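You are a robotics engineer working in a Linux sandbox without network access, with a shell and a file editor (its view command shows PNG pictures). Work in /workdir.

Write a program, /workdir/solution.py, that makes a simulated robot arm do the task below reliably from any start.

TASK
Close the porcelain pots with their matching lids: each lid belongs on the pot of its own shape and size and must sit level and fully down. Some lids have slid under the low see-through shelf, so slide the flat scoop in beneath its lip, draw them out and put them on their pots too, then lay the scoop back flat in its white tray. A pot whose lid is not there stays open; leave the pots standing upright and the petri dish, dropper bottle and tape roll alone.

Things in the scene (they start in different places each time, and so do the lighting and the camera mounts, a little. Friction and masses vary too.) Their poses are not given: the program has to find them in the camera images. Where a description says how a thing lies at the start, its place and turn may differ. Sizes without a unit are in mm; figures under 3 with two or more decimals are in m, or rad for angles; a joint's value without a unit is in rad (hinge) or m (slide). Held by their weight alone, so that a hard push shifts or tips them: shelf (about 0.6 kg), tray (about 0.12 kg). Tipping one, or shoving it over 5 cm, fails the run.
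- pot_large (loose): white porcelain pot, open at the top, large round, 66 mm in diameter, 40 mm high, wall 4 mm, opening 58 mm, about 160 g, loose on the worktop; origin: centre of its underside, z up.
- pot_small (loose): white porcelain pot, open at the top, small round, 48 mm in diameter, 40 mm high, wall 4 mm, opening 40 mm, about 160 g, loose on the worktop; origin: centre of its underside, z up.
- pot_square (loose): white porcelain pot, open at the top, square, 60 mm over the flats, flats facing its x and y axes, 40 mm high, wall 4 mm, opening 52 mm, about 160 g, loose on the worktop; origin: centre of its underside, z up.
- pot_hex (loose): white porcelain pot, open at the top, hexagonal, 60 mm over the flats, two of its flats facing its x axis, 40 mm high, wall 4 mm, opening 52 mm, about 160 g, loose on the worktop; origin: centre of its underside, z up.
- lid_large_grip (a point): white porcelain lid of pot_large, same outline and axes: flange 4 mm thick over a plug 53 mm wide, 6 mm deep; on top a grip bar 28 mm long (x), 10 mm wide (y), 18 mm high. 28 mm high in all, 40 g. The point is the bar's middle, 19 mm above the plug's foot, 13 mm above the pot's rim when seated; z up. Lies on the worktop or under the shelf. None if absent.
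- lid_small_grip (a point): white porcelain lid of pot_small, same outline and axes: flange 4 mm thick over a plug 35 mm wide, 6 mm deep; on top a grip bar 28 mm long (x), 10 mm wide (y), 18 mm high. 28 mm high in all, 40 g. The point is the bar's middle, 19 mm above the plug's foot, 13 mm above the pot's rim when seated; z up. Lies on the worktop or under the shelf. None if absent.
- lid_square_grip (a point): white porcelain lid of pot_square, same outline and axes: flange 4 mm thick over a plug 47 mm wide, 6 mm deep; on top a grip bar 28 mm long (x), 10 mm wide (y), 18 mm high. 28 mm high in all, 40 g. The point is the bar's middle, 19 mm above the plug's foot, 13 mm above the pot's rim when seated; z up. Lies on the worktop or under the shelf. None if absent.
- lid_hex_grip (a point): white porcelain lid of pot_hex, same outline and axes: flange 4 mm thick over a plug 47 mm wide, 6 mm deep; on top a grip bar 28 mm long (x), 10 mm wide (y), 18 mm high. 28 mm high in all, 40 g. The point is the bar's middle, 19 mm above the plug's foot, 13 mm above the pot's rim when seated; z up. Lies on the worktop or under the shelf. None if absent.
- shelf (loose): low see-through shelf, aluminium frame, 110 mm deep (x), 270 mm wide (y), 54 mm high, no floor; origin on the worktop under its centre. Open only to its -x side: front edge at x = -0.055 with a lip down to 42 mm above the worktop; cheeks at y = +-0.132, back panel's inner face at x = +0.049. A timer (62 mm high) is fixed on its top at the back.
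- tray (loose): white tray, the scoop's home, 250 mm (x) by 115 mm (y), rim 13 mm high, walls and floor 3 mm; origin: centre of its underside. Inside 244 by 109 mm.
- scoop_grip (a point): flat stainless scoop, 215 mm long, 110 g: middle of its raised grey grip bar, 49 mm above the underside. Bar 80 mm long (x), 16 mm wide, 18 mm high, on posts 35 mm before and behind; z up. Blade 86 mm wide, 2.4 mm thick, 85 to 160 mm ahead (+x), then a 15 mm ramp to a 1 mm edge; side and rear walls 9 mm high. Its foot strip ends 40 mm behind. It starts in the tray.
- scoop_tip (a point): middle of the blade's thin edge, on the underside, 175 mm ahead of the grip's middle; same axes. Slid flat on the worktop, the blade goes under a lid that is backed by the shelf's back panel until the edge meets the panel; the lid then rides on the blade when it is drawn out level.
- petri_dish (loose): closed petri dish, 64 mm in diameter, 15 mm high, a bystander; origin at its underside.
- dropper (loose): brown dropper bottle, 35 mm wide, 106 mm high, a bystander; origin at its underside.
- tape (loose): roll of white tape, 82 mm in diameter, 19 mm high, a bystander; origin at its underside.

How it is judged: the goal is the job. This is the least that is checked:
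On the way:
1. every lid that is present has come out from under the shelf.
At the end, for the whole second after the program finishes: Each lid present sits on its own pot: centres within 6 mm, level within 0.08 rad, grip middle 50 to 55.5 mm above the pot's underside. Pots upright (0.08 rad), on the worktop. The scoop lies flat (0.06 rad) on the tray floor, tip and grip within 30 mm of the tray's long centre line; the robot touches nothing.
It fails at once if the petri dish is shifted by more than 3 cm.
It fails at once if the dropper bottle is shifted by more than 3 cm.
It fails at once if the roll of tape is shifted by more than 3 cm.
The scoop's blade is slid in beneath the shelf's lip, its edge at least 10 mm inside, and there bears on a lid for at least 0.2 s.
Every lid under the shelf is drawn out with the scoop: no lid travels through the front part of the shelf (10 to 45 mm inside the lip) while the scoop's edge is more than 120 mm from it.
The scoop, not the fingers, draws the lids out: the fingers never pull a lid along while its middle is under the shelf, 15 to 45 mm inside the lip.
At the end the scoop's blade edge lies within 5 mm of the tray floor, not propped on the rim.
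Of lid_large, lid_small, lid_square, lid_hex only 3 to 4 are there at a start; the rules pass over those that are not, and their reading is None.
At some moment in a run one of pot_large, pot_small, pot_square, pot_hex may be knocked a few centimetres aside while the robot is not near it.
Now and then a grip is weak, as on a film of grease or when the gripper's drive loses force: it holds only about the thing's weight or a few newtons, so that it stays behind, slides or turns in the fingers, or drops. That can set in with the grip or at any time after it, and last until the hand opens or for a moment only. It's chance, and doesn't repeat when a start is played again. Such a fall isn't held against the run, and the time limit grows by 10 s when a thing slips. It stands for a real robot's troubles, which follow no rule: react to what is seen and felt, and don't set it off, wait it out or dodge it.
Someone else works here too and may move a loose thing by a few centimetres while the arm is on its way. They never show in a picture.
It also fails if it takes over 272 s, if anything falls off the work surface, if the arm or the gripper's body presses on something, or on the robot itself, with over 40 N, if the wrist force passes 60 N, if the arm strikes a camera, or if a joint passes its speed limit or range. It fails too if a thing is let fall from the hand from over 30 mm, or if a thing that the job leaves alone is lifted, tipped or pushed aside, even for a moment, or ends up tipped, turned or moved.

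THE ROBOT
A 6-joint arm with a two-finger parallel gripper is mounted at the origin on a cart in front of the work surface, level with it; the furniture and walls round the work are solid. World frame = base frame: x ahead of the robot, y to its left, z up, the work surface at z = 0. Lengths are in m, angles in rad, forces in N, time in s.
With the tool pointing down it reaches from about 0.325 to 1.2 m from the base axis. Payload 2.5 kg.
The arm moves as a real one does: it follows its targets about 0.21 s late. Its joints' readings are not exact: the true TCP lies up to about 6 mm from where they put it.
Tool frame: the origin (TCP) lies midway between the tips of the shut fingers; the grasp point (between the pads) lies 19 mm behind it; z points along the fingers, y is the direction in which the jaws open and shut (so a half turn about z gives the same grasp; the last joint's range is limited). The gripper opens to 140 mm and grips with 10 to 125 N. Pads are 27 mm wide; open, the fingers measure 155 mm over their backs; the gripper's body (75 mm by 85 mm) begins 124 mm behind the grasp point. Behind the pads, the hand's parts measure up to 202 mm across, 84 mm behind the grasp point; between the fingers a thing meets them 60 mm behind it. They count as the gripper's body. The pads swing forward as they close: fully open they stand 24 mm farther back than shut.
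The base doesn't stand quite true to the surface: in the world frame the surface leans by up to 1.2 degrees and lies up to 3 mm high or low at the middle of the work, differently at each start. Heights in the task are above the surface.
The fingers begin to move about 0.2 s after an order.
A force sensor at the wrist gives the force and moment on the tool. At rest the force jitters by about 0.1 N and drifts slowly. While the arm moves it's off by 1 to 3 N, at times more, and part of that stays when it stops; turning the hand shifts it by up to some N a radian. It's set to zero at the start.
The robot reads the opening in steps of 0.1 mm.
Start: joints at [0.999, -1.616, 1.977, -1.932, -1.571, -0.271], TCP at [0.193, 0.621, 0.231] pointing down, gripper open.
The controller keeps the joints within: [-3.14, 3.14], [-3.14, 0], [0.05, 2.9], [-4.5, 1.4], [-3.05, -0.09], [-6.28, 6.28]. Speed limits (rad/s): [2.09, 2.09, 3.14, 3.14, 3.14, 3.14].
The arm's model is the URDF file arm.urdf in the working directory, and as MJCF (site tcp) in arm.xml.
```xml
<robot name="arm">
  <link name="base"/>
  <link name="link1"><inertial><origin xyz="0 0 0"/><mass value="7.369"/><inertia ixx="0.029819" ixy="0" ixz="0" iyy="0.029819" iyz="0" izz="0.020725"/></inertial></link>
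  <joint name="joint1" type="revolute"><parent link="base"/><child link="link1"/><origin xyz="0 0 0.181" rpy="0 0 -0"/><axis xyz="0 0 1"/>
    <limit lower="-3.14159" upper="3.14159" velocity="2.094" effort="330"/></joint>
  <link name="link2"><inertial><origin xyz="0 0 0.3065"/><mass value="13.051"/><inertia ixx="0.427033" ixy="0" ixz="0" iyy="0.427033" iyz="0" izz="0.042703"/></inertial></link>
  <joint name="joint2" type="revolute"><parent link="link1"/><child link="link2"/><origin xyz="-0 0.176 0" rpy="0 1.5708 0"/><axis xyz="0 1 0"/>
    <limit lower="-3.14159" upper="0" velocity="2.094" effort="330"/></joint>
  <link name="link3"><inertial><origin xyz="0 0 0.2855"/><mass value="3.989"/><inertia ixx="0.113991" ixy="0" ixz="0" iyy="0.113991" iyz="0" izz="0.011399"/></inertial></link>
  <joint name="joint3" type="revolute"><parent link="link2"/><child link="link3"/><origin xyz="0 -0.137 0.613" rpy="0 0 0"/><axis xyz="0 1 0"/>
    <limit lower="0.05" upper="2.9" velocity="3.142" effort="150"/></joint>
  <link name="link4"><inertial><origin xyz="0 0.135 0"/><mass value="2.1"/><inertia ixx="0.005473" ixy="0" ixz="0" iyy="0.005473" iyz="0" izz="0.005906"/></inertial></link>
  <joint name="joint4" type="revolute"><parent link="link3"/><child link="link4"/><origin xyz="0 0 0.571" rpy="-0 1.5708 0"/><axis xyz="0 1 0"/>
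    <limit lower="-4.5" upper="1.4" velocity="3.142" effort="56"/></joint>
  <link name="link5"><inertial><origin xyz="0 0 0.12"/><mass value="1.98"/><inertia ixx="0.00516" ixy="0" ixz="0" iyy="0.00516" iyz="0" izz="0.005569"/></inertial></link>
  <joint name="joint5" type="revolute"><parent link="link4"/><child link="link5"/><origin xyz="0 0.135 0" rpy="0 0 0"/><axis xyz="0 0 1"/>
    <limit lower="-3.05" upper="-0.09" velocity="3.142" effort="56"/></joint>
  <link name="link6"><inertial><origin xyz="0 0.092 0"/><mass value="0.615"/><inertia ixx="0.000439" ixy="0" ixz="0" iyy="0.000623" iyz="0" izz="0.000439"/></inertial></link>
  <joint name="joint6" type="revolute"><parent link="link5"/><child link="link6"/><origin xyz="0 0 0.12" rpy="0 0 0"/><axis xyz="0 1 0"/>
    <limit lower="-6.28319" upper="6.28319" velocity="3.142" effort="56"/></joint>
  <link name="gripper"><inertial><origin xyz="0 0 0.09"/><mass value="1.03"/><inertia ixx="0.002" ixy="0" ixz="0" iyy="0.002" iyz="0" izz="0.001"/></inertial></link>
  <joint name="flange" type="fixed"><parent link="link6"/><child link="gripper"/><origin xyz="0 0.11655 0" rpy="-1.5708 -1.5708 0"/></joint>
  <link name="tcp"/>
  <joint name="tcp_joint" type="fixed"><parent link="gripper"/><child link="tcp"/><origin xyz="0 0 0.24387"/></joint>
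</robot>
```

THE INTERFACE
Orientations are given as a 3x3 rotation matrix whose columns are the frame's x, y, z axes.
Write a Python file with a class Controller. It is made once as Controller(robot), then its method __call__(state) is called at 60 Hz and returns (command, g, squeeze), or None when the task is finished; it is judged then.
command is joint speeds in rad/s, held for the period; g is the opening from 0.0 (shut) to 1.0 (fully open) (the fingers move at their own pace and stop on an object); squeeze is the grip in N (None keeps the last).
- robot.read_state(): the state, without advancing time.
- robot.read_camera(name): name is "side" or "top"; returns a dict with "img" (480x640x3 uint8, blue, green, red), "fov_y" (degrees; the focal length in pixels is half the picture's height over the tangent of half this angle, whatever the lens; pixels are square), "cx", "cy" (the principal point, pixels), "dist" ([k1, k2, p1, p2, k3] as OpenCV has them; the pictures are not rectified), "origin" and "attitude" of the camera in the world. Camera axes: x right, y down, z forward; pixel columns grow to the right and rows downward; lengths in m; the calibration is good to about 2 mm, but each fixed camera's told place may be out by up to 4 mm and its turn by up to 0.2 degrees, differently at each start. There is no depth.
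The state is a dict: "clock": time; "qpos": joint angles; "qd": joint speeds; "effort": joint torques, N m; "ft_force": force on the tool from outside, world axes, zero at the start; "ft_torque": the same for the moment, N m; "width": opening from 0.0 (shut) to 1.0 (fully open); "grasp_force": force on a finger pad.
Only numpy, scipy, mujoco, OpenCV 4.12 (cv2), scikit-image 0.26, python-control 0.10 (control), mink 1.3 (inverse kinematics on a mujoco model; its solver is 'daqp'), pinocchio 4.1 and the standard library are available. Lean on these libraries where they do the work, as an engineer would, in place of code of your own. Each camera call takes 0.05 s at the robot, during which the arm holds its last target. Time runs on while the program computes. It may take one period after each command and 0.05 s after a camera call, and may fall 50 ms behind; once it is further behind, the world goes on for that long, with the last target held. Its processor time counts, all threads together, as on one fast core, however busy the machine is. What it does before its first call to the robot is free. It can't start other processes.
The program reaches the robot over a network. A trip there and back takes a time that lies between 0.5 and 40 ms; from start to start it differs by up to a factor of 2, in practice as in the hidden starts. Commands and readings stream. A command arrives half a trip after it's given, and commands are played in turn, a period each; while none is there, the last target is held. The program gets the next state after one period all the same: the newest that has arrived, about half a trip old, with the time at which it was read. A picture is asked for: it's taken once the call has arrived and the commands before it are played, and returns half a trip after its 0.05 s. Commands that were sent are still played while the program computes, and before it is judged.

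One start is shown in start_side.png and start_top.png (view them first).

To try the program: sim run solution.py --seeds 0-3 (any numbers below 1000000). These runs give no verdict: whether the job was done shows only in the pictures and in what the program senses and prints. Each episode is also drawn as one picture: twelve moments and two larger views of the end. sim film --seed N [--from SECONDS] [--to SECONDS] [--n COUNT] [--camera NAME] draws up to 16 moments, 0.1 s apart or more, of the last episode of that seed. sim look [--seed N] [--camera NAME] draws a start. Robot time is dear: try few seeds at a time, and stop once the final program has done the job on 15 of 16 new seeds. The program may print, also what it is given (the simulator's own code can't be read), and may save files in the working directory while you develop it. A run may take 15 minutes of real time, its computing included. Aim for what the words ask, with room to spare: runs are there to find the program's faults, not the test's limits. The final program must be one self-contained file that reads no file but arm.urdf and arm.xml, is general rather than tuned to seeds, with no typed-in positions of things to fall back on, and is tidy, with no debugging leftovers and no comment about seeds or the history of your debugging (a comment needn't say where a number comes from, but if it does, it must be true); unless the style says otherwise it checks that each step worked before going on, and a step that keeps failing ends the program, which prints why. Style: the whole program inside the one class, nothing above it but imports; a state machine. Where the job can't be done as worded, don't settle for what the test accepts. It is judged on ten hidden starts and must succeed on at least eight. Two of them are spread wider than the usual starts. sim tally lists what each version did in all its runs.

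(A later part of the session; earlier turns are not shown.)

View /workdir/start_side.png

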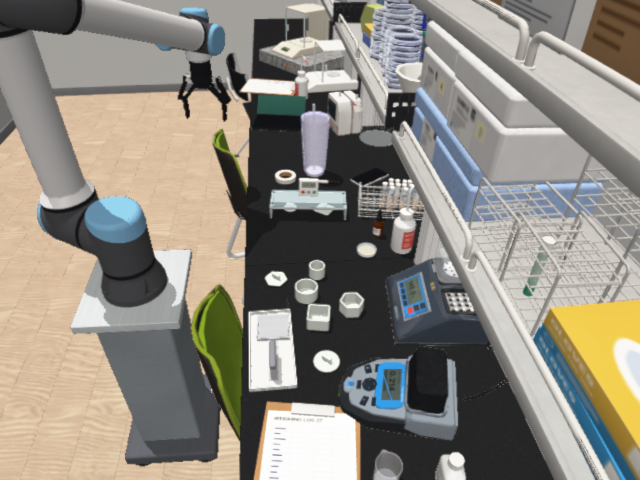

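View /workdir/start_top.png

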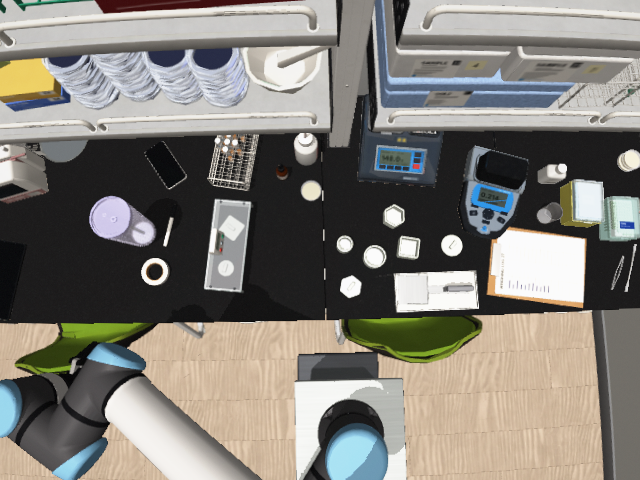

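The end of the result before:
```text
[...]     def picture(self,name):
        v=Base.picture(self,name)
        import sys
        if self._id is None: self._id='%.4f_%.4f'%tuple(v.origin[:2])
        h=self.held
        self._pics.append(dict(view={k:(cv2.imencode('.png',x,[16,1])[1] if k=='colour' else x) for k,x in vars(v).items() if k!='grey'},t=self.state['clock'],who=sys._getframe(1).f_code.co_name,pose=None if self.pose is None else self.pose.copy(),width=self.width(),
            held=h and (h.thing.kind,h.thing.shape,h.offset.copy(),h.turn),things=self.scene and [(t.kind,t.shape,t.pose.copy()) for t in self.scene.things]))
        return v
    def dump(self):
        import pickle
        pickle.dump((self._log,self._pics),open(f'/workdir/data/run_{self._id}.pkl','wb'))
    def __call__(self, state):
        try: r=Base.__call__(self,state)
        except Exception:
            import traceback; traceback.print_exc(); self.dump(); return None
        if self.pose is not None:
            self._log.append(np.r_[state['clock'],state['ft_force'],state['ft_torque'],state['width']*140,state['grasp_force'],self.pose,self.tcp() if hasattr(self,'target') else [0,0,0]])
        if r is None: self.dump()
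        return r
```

```bash
cd /workdir && cat logs/20.txt; cat dev/t3.py dev/t6.py dev/plot.py dev/rep.py dev/t1.py; sim tally | tail -30
```

View /workdir/start_top.png

```text
seed 20: ran (108.46 s, 11.82 s of it while the program computed)
  peaks (forces smoothed over 0.04 s; joint_speed as a share of its limit): {'wrist_N': 13.83, 'joint_speed': 0.79}; upsets: ['lid_square was moved 26 mm at 3.6 s']
  printed:
    [   1.4 s] closed: [], loose: ['hex', 'large'], under the shelf: 2, scoop out of its tray
    [   9.5 s] probe 4.2 doubt 16.8 F [-7.7 -2.  16.5]
    [  13.9 s] probe 0.7 doubt 4.5 F [-4.5 -0.4  9.8]
    [  20.3 s] probe 0.6 doubt 8.8 F [-3.3  4.2 10.8]
    [  23.0 s] closed: [], loose: ['hex', 'large'], under the shelf: 2, scoop out of its tray
    [  32.2 s] sight hex 0.95 off [ -1.1   0.9 -13. ] yaw 0.82 lean 0.00 [322, 71, 139, 289] doubt 6.1
    [  36.4 s] the hex lid rests -0.0 mm from fully down
    [  38.7 s]    on pot hex dz -0.6 dxy [0.2 0.3]
    [  38.7 s] closed: ['hex'], loose: ['large'], under the shelf: 2, scoop out of its tray
    [  47.9 s] sight large 0.97 off [  1.4  -3.2 -14.2] yaw -0.52 lean -0.09 [350, 51, 232] doubt 5.9
    [  52.0 s] the large lid rests +0.2 mm from fully down
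    [  54.4 s]    on pot large dz -0.5 dxy [0.8 0.4]
    [  54.4 s] closed: ['hex', 'large'], loose: [], under the shelf: 2, scoop out of its tray
    [  68.2 s] set down 0.1 [-2.9  0.7 14.5]
    [  69.9 s] scoop across -1.8 along 21.6
    [  69.9 s] closed: ['hex', 'large'], loose: [], under the shelf: 2, scoop out of its tray
    [  72.7 s] hidden lid
    [  79.6 s] the grip on the scoop went weak
    [  79.6 s] slid 30/126 blocked 0.0 lift 2.7->2.7 drag 0.54 max 0.78
    [  79.6 s] the scoop did not get as far as the back panel
    [  81.9 s] set down 2.0 [-1.3  1.5  6.9]
    [  83.7 s] closed: ['hex', 'large'], loose: [], under the shelf: 2, scoop out of its tray
    [  86.5 s] hidden lid
    [  97.4 s] slid 126/126 blocked 0.6 lift 2.9->3.0 drag 0.98 max 1.34
    [ 101.2 s] set down 0.2 [-1.6  0.5 12.7]
    [ 103.0 s] missing [(20, 'small', [0.43, 0.203, 0.002, 3.228]), (20, 'square', [0.434, 0.214, 0.002, 0.005])]
    [ 103.0 s] scoop across -0.8 along 20.4
    [ 103.0 s] closed: ['hex', 'large'], loose: [], under the shelf: 1, scoop out of its tray
    [ 104.3 s] missing [(21, 'small', [0.429, 0.204, 0.002, 3.075]), (22, 'square', [0.433, 0.213, 0.002, 0.022])]
    [ 104.3 s] closed: ['hex', 'large'], loose: [], under the shelf: 1, scoop out of its tray
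    [ 104.3 s] missing [(21, 'small', [0.425, 0.203, 0.002, 2.843]), (25, 'square', [0.439, 0.209, 0.002, -0.043])]
    [ 104.3 s] closed: ['hex', 'large'], loose: [], under the shelf: 1, scoop out of its tray
    [ 104.3 s] giving up after 2 tries at looking again; last trouble: a lid or its pot is not to be seen
seed 20 drawn, picture: /workdir/pics/film_87_20.png
1 run
exec(open('dev/t1.py').read().split("def one")[0])
def one(s):
    c,top,side=load(s); sc=c.scene; c.pose=np.array([.27,.31,.19,1.27,0]); o=f'{s} '
    for l in sc.lids:
        g=c.plan_grasp(l,sc.pots[l.shape]); o+=f'[{l.shape} c{g.cost:.1f} lean{np.degrees(g.pose[4]):.0f} op{g.opening}] '
    o+=str(np.round(c.probe_spots(),2).tolist())
    for l in sc.lids: sc.things.remove(l)
    hid=list(sc.hidden); t0=time.process_time()
    for l in hid:
        sc.hidden=[l]; j=c.plan_draw()
        o+=' | NONE' if j is None else f' | gap {j.gap*1e3:.0f} {np.degrees(j.path[[0,-1],3]-sc.shelf.pose[3]).round()} c{j.cost*1e3:.1f}'
    return o+f' t{time.process_time()-t0:.2f}'
from multiprocessing import Pool
for o in Pool(4).imap(one,eval(sys.argv[1])): print(o)
exec(open('dev/rep.py').read())
a=sys.argv[1]; log,pics=run(int(a) if a.isdigit() else a); ims=[]
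for a,b in surveys(pics):
    if float(sys.argv[2])<a['t']<float(sys.argv[3]):
        c=ctl(a); P=c.outward(c.scene.shelf.pose,[-0.08,0,0])
        ims.append(np.hstack([zoom(c,view(a),P,60,5),zoom(c,view(b),P,60,5)]))
ims+=[ims[0]*0]*(len(ims)%2)
cv2.imwrite('dev/a.png',np.vstack([np.hstack(ims[i:i+2]) for i in range(0,len(ims),2)]))
import sys; sys.path.insert(0,'dev'); from ids import *
import numpy as np,matplotlib; matplotlib.use('Agg'); import matplotlib.pyplot as plt
a=sys.argv[1]; log,pics=run(int(a) if a.isdigit() else a); L=np.array(log); m=(L[:,0]>float(sys.argv[2]))&(L[:,0]<float(sys.argv[3])); L=L[m]; t=L[:,0]
f,ax=plt.subplots(5,1,figsize=(18,12),sharex=True)
ax[0].plot(t,L[:,1:4]);ax[0].set_ylabel('F');ax[1].plot(t,L[:,4:7]);ax[1].set_ylabel('T');ax[2].plot(t,L[:,7:9]);ax[2].set_ylim(0,65);ax[3].plot(t,L[:,9:11]);ax[3].plot(t,L[:,14:16],'--');ax[4].plot(t,L[:,11]*1e3);ax[4].plot(t,L[:,16]*1e3,'--')
if len(sys.argv)>4: ax[4].set_ylim(float(sys.argv[4]),float(sys.argv[5]))
for x in ax:x.grid()
plt.tight_layout();plt.savefig('dev/p.png',dpi=85)
import sys; sys.path.insert(0,'dev'); from ids import *
exec(open('dev/t1.py').read().split("def load")[0])
def view(p):
    v=SimpleNamespace(**p['view']); v.colour=v.colour if v.colour.ndim==3 else cv2.imdecode(v.colour,1); v.grey=v.colour.mean(2,dtype=np.float32); return v
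def ctl(p):
    c=Controller(None); c.state={'clock':p['t'],'width':p['width']/0.14,'grasp_force':0}; c.pose=p['pose']
    if p['things']:
        th=[c.thing(t[0].replace('flange','lid'),*t[1:]) for t in p['things']]; g=lambda k:next((t for t in th if t.kind==k),None)
        c.scene=SimpleNamespace(things=th,shelf=g('shelf'),tray=g('tray'),scoop=g('scoop'),pots={t.shape:t for t in th if t.kind in('pot','capped')},hidden=[t for t in th if t.kind=='lid' and 0])
    if p['held']:
        k,s,o,t=p['held']; c.held=SimpleNamespace(thing=c.thing(k,s,(0,0,0,0)),offset=o,turn=t,width=p['width'])
    return c
def surveys(pics): return [(pics[i],pics[i+1]) for i in range(len(pics)-1) if pics[i]['who']=='survey' and pics[i]['view']['name']=='top']
def zoom(c,v,P,r=24,k=6):
    u,w=np.rint(c.project(v,np.array(P,float))).astype(int); return cv2.resize(v.colour[w-r:w+r,u-r:u+r],None,fx=k,fy=k,interpolation=cv2.INTER_CUBIC)
import sys,pickle,numpy as np,time,glob
exec(''.join(open(f).read() for f in sorted(glob.glob('parts/*.py'))))
if not hasattr(Controller,'start'): Controller.start=lambda s:None
class Rob:
    def __init__(s,d): s.d=d
    def read_camera(s,n): return s.d[n][0]
def load(s):
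    c=Controller(Rob(pickle.load(open(f'data/s{s}.pkl','rb')))); c.state={'clock':0}
    top,side=c.picture('top'),c.picture('side'); c.align_cameras(top,side); t0=time.process_time()
    c.scene=c.perceive(top,side); c.t=time.process_time()-t0; return c,top,side
def one(s):
    c,top,side=load(s); sc=c.scene
    return f"{s} t{c.t:.1f} scoop {sc.scoop.score} {(c.inward(sc.tray.pose,sc.scoop.pose[:2])*1e3).round(0)} {np.degrees(c.wrap(sc.scoop.pose[3]-sc.tray.pose[3],np.pi)):.1f} pots{len(sc.pots)}{'!CAP' if any(t.kind=='capped' for t in sc.found) else ''} {[t.kind[:2] for t in sc.things if t.kind in('petri','dropper')]} n{len(sc.lids)+len(sc.hidden)} L {' '.join(l.shape for l in sc.lids)} U {' '.join(f'{t.shape}:{t.score:.2f}' for t in sc.hidden)} minscore {min(t.score for t in sc.found if not t.under):.2f} d {max(np.abs(p.side_pose-p.pose).max()*2e3 for p in sc.pots.values()):.1f}"
if __name__=='__main__':
    from multiprocessing import Pool
    for o in Pool(4).imap(one,eval(sys.argv[1])): print(o)
version 1, dev/cap.py: 2 runs, on seeds 0-1; peak wrist force 0 N, highest fall 0 mm, largest shift of a thing to be left alone 0 mm
version 2, dev/cap.py: 24 runs, on seeds 0-23; peak wrist force 0 N, highest fall 0 mm, largest shift of a thing to be left alone 1 mm
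version 3, dev/exp1.py: 1 runs, on seeds 0; peak wrist force 61 N, highest fall 0 mm, largest shift of a thing to be left alone 0 mm
version 4, dev/exp1.py: 1 runs, on seeds 0; peak wrist force 13 N, highest fall 0 mm, largest shift of a thing to be left alone 0 mm
version 5, dev/cap.py: 48 runs, on seeds 24-71; peak wrist force 0 N, highest fall 0 mm, largest shift of a thing to be left alone 1 mm
version 6, dev/dbg.py: 1 runs, on seeds 0; peak wrist force 19 N, highest fall 0 mm, largest shift of a thing to be left alone 0 mm
version 7, dev/dbg.py: 1 runs, on seeds 1; peak wrist force 24 N, highest fall 0 mm, largest shift of a thing to be left alone 131 mm
version 8, dev/dbg.py: 2 runs, on seeds 1-2; peak wrist force 24 N, highest fall 6 mm, largest shift of a thing to be left alone 0 mm
version 9, dev/dbg.py: 4 runs, on seeds 3-6; peak wrist force 14 N, highest fall 0 mm, largest shift of a thing to be left alone 1 mm
version 10, dev/askew.py: 1 runs, on seeds 7; peak wrist force 14 N, highest fall 0 mm, largest shift of a thing to be left alone 0 mm
version 11, dev/dbg.py: 6 runs, on seeds 12,20,25,31,38,56; peak wrist force 16 N, highest fall 2 mm, largest shift of a thing to be left alone 4 mm
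The program as it stands hasn't run.
```

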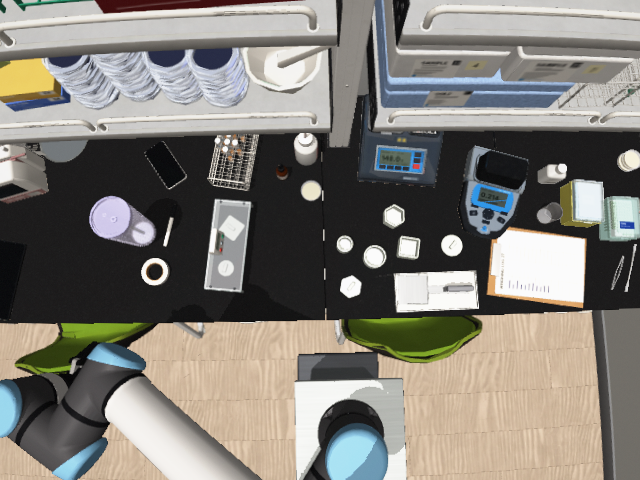

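```bash
cd /workdir && python dev/t6.py 20 0 104 && python dev/plot.py 20 88 102 30 48; cat dev/ids.py
```

View /workdir/dev/a.png

View /workdir/dev/p.png

```text
import pickle,glob,os
ID={'%.4f_%.4f'%tuple(pickle.load(open(f,'rb'))['top'][0]['origin'][:2]):int(os.path.basename(f)[1:-4]) for f in glob.glob('/workdir/data/s*.pkl')}
def run(s):
    k=s if isinstance(s,str) else [k for k,v in ID.items() if v==s][0]
    return pickle.load(open(f'/workdir/data/run_{k}.pkl','rb'))
Traceback (most recent call last):
  File "/workdir/dev/t6.py", line 5, in <module>
    c=ctl(a); P=c.outward(c.scene.shelf.pose,[-0.08,0,0])
                          ^^^^^^^^^^^^^
AttributeError: 'NoneType' object has no attribute 'shelf'
```

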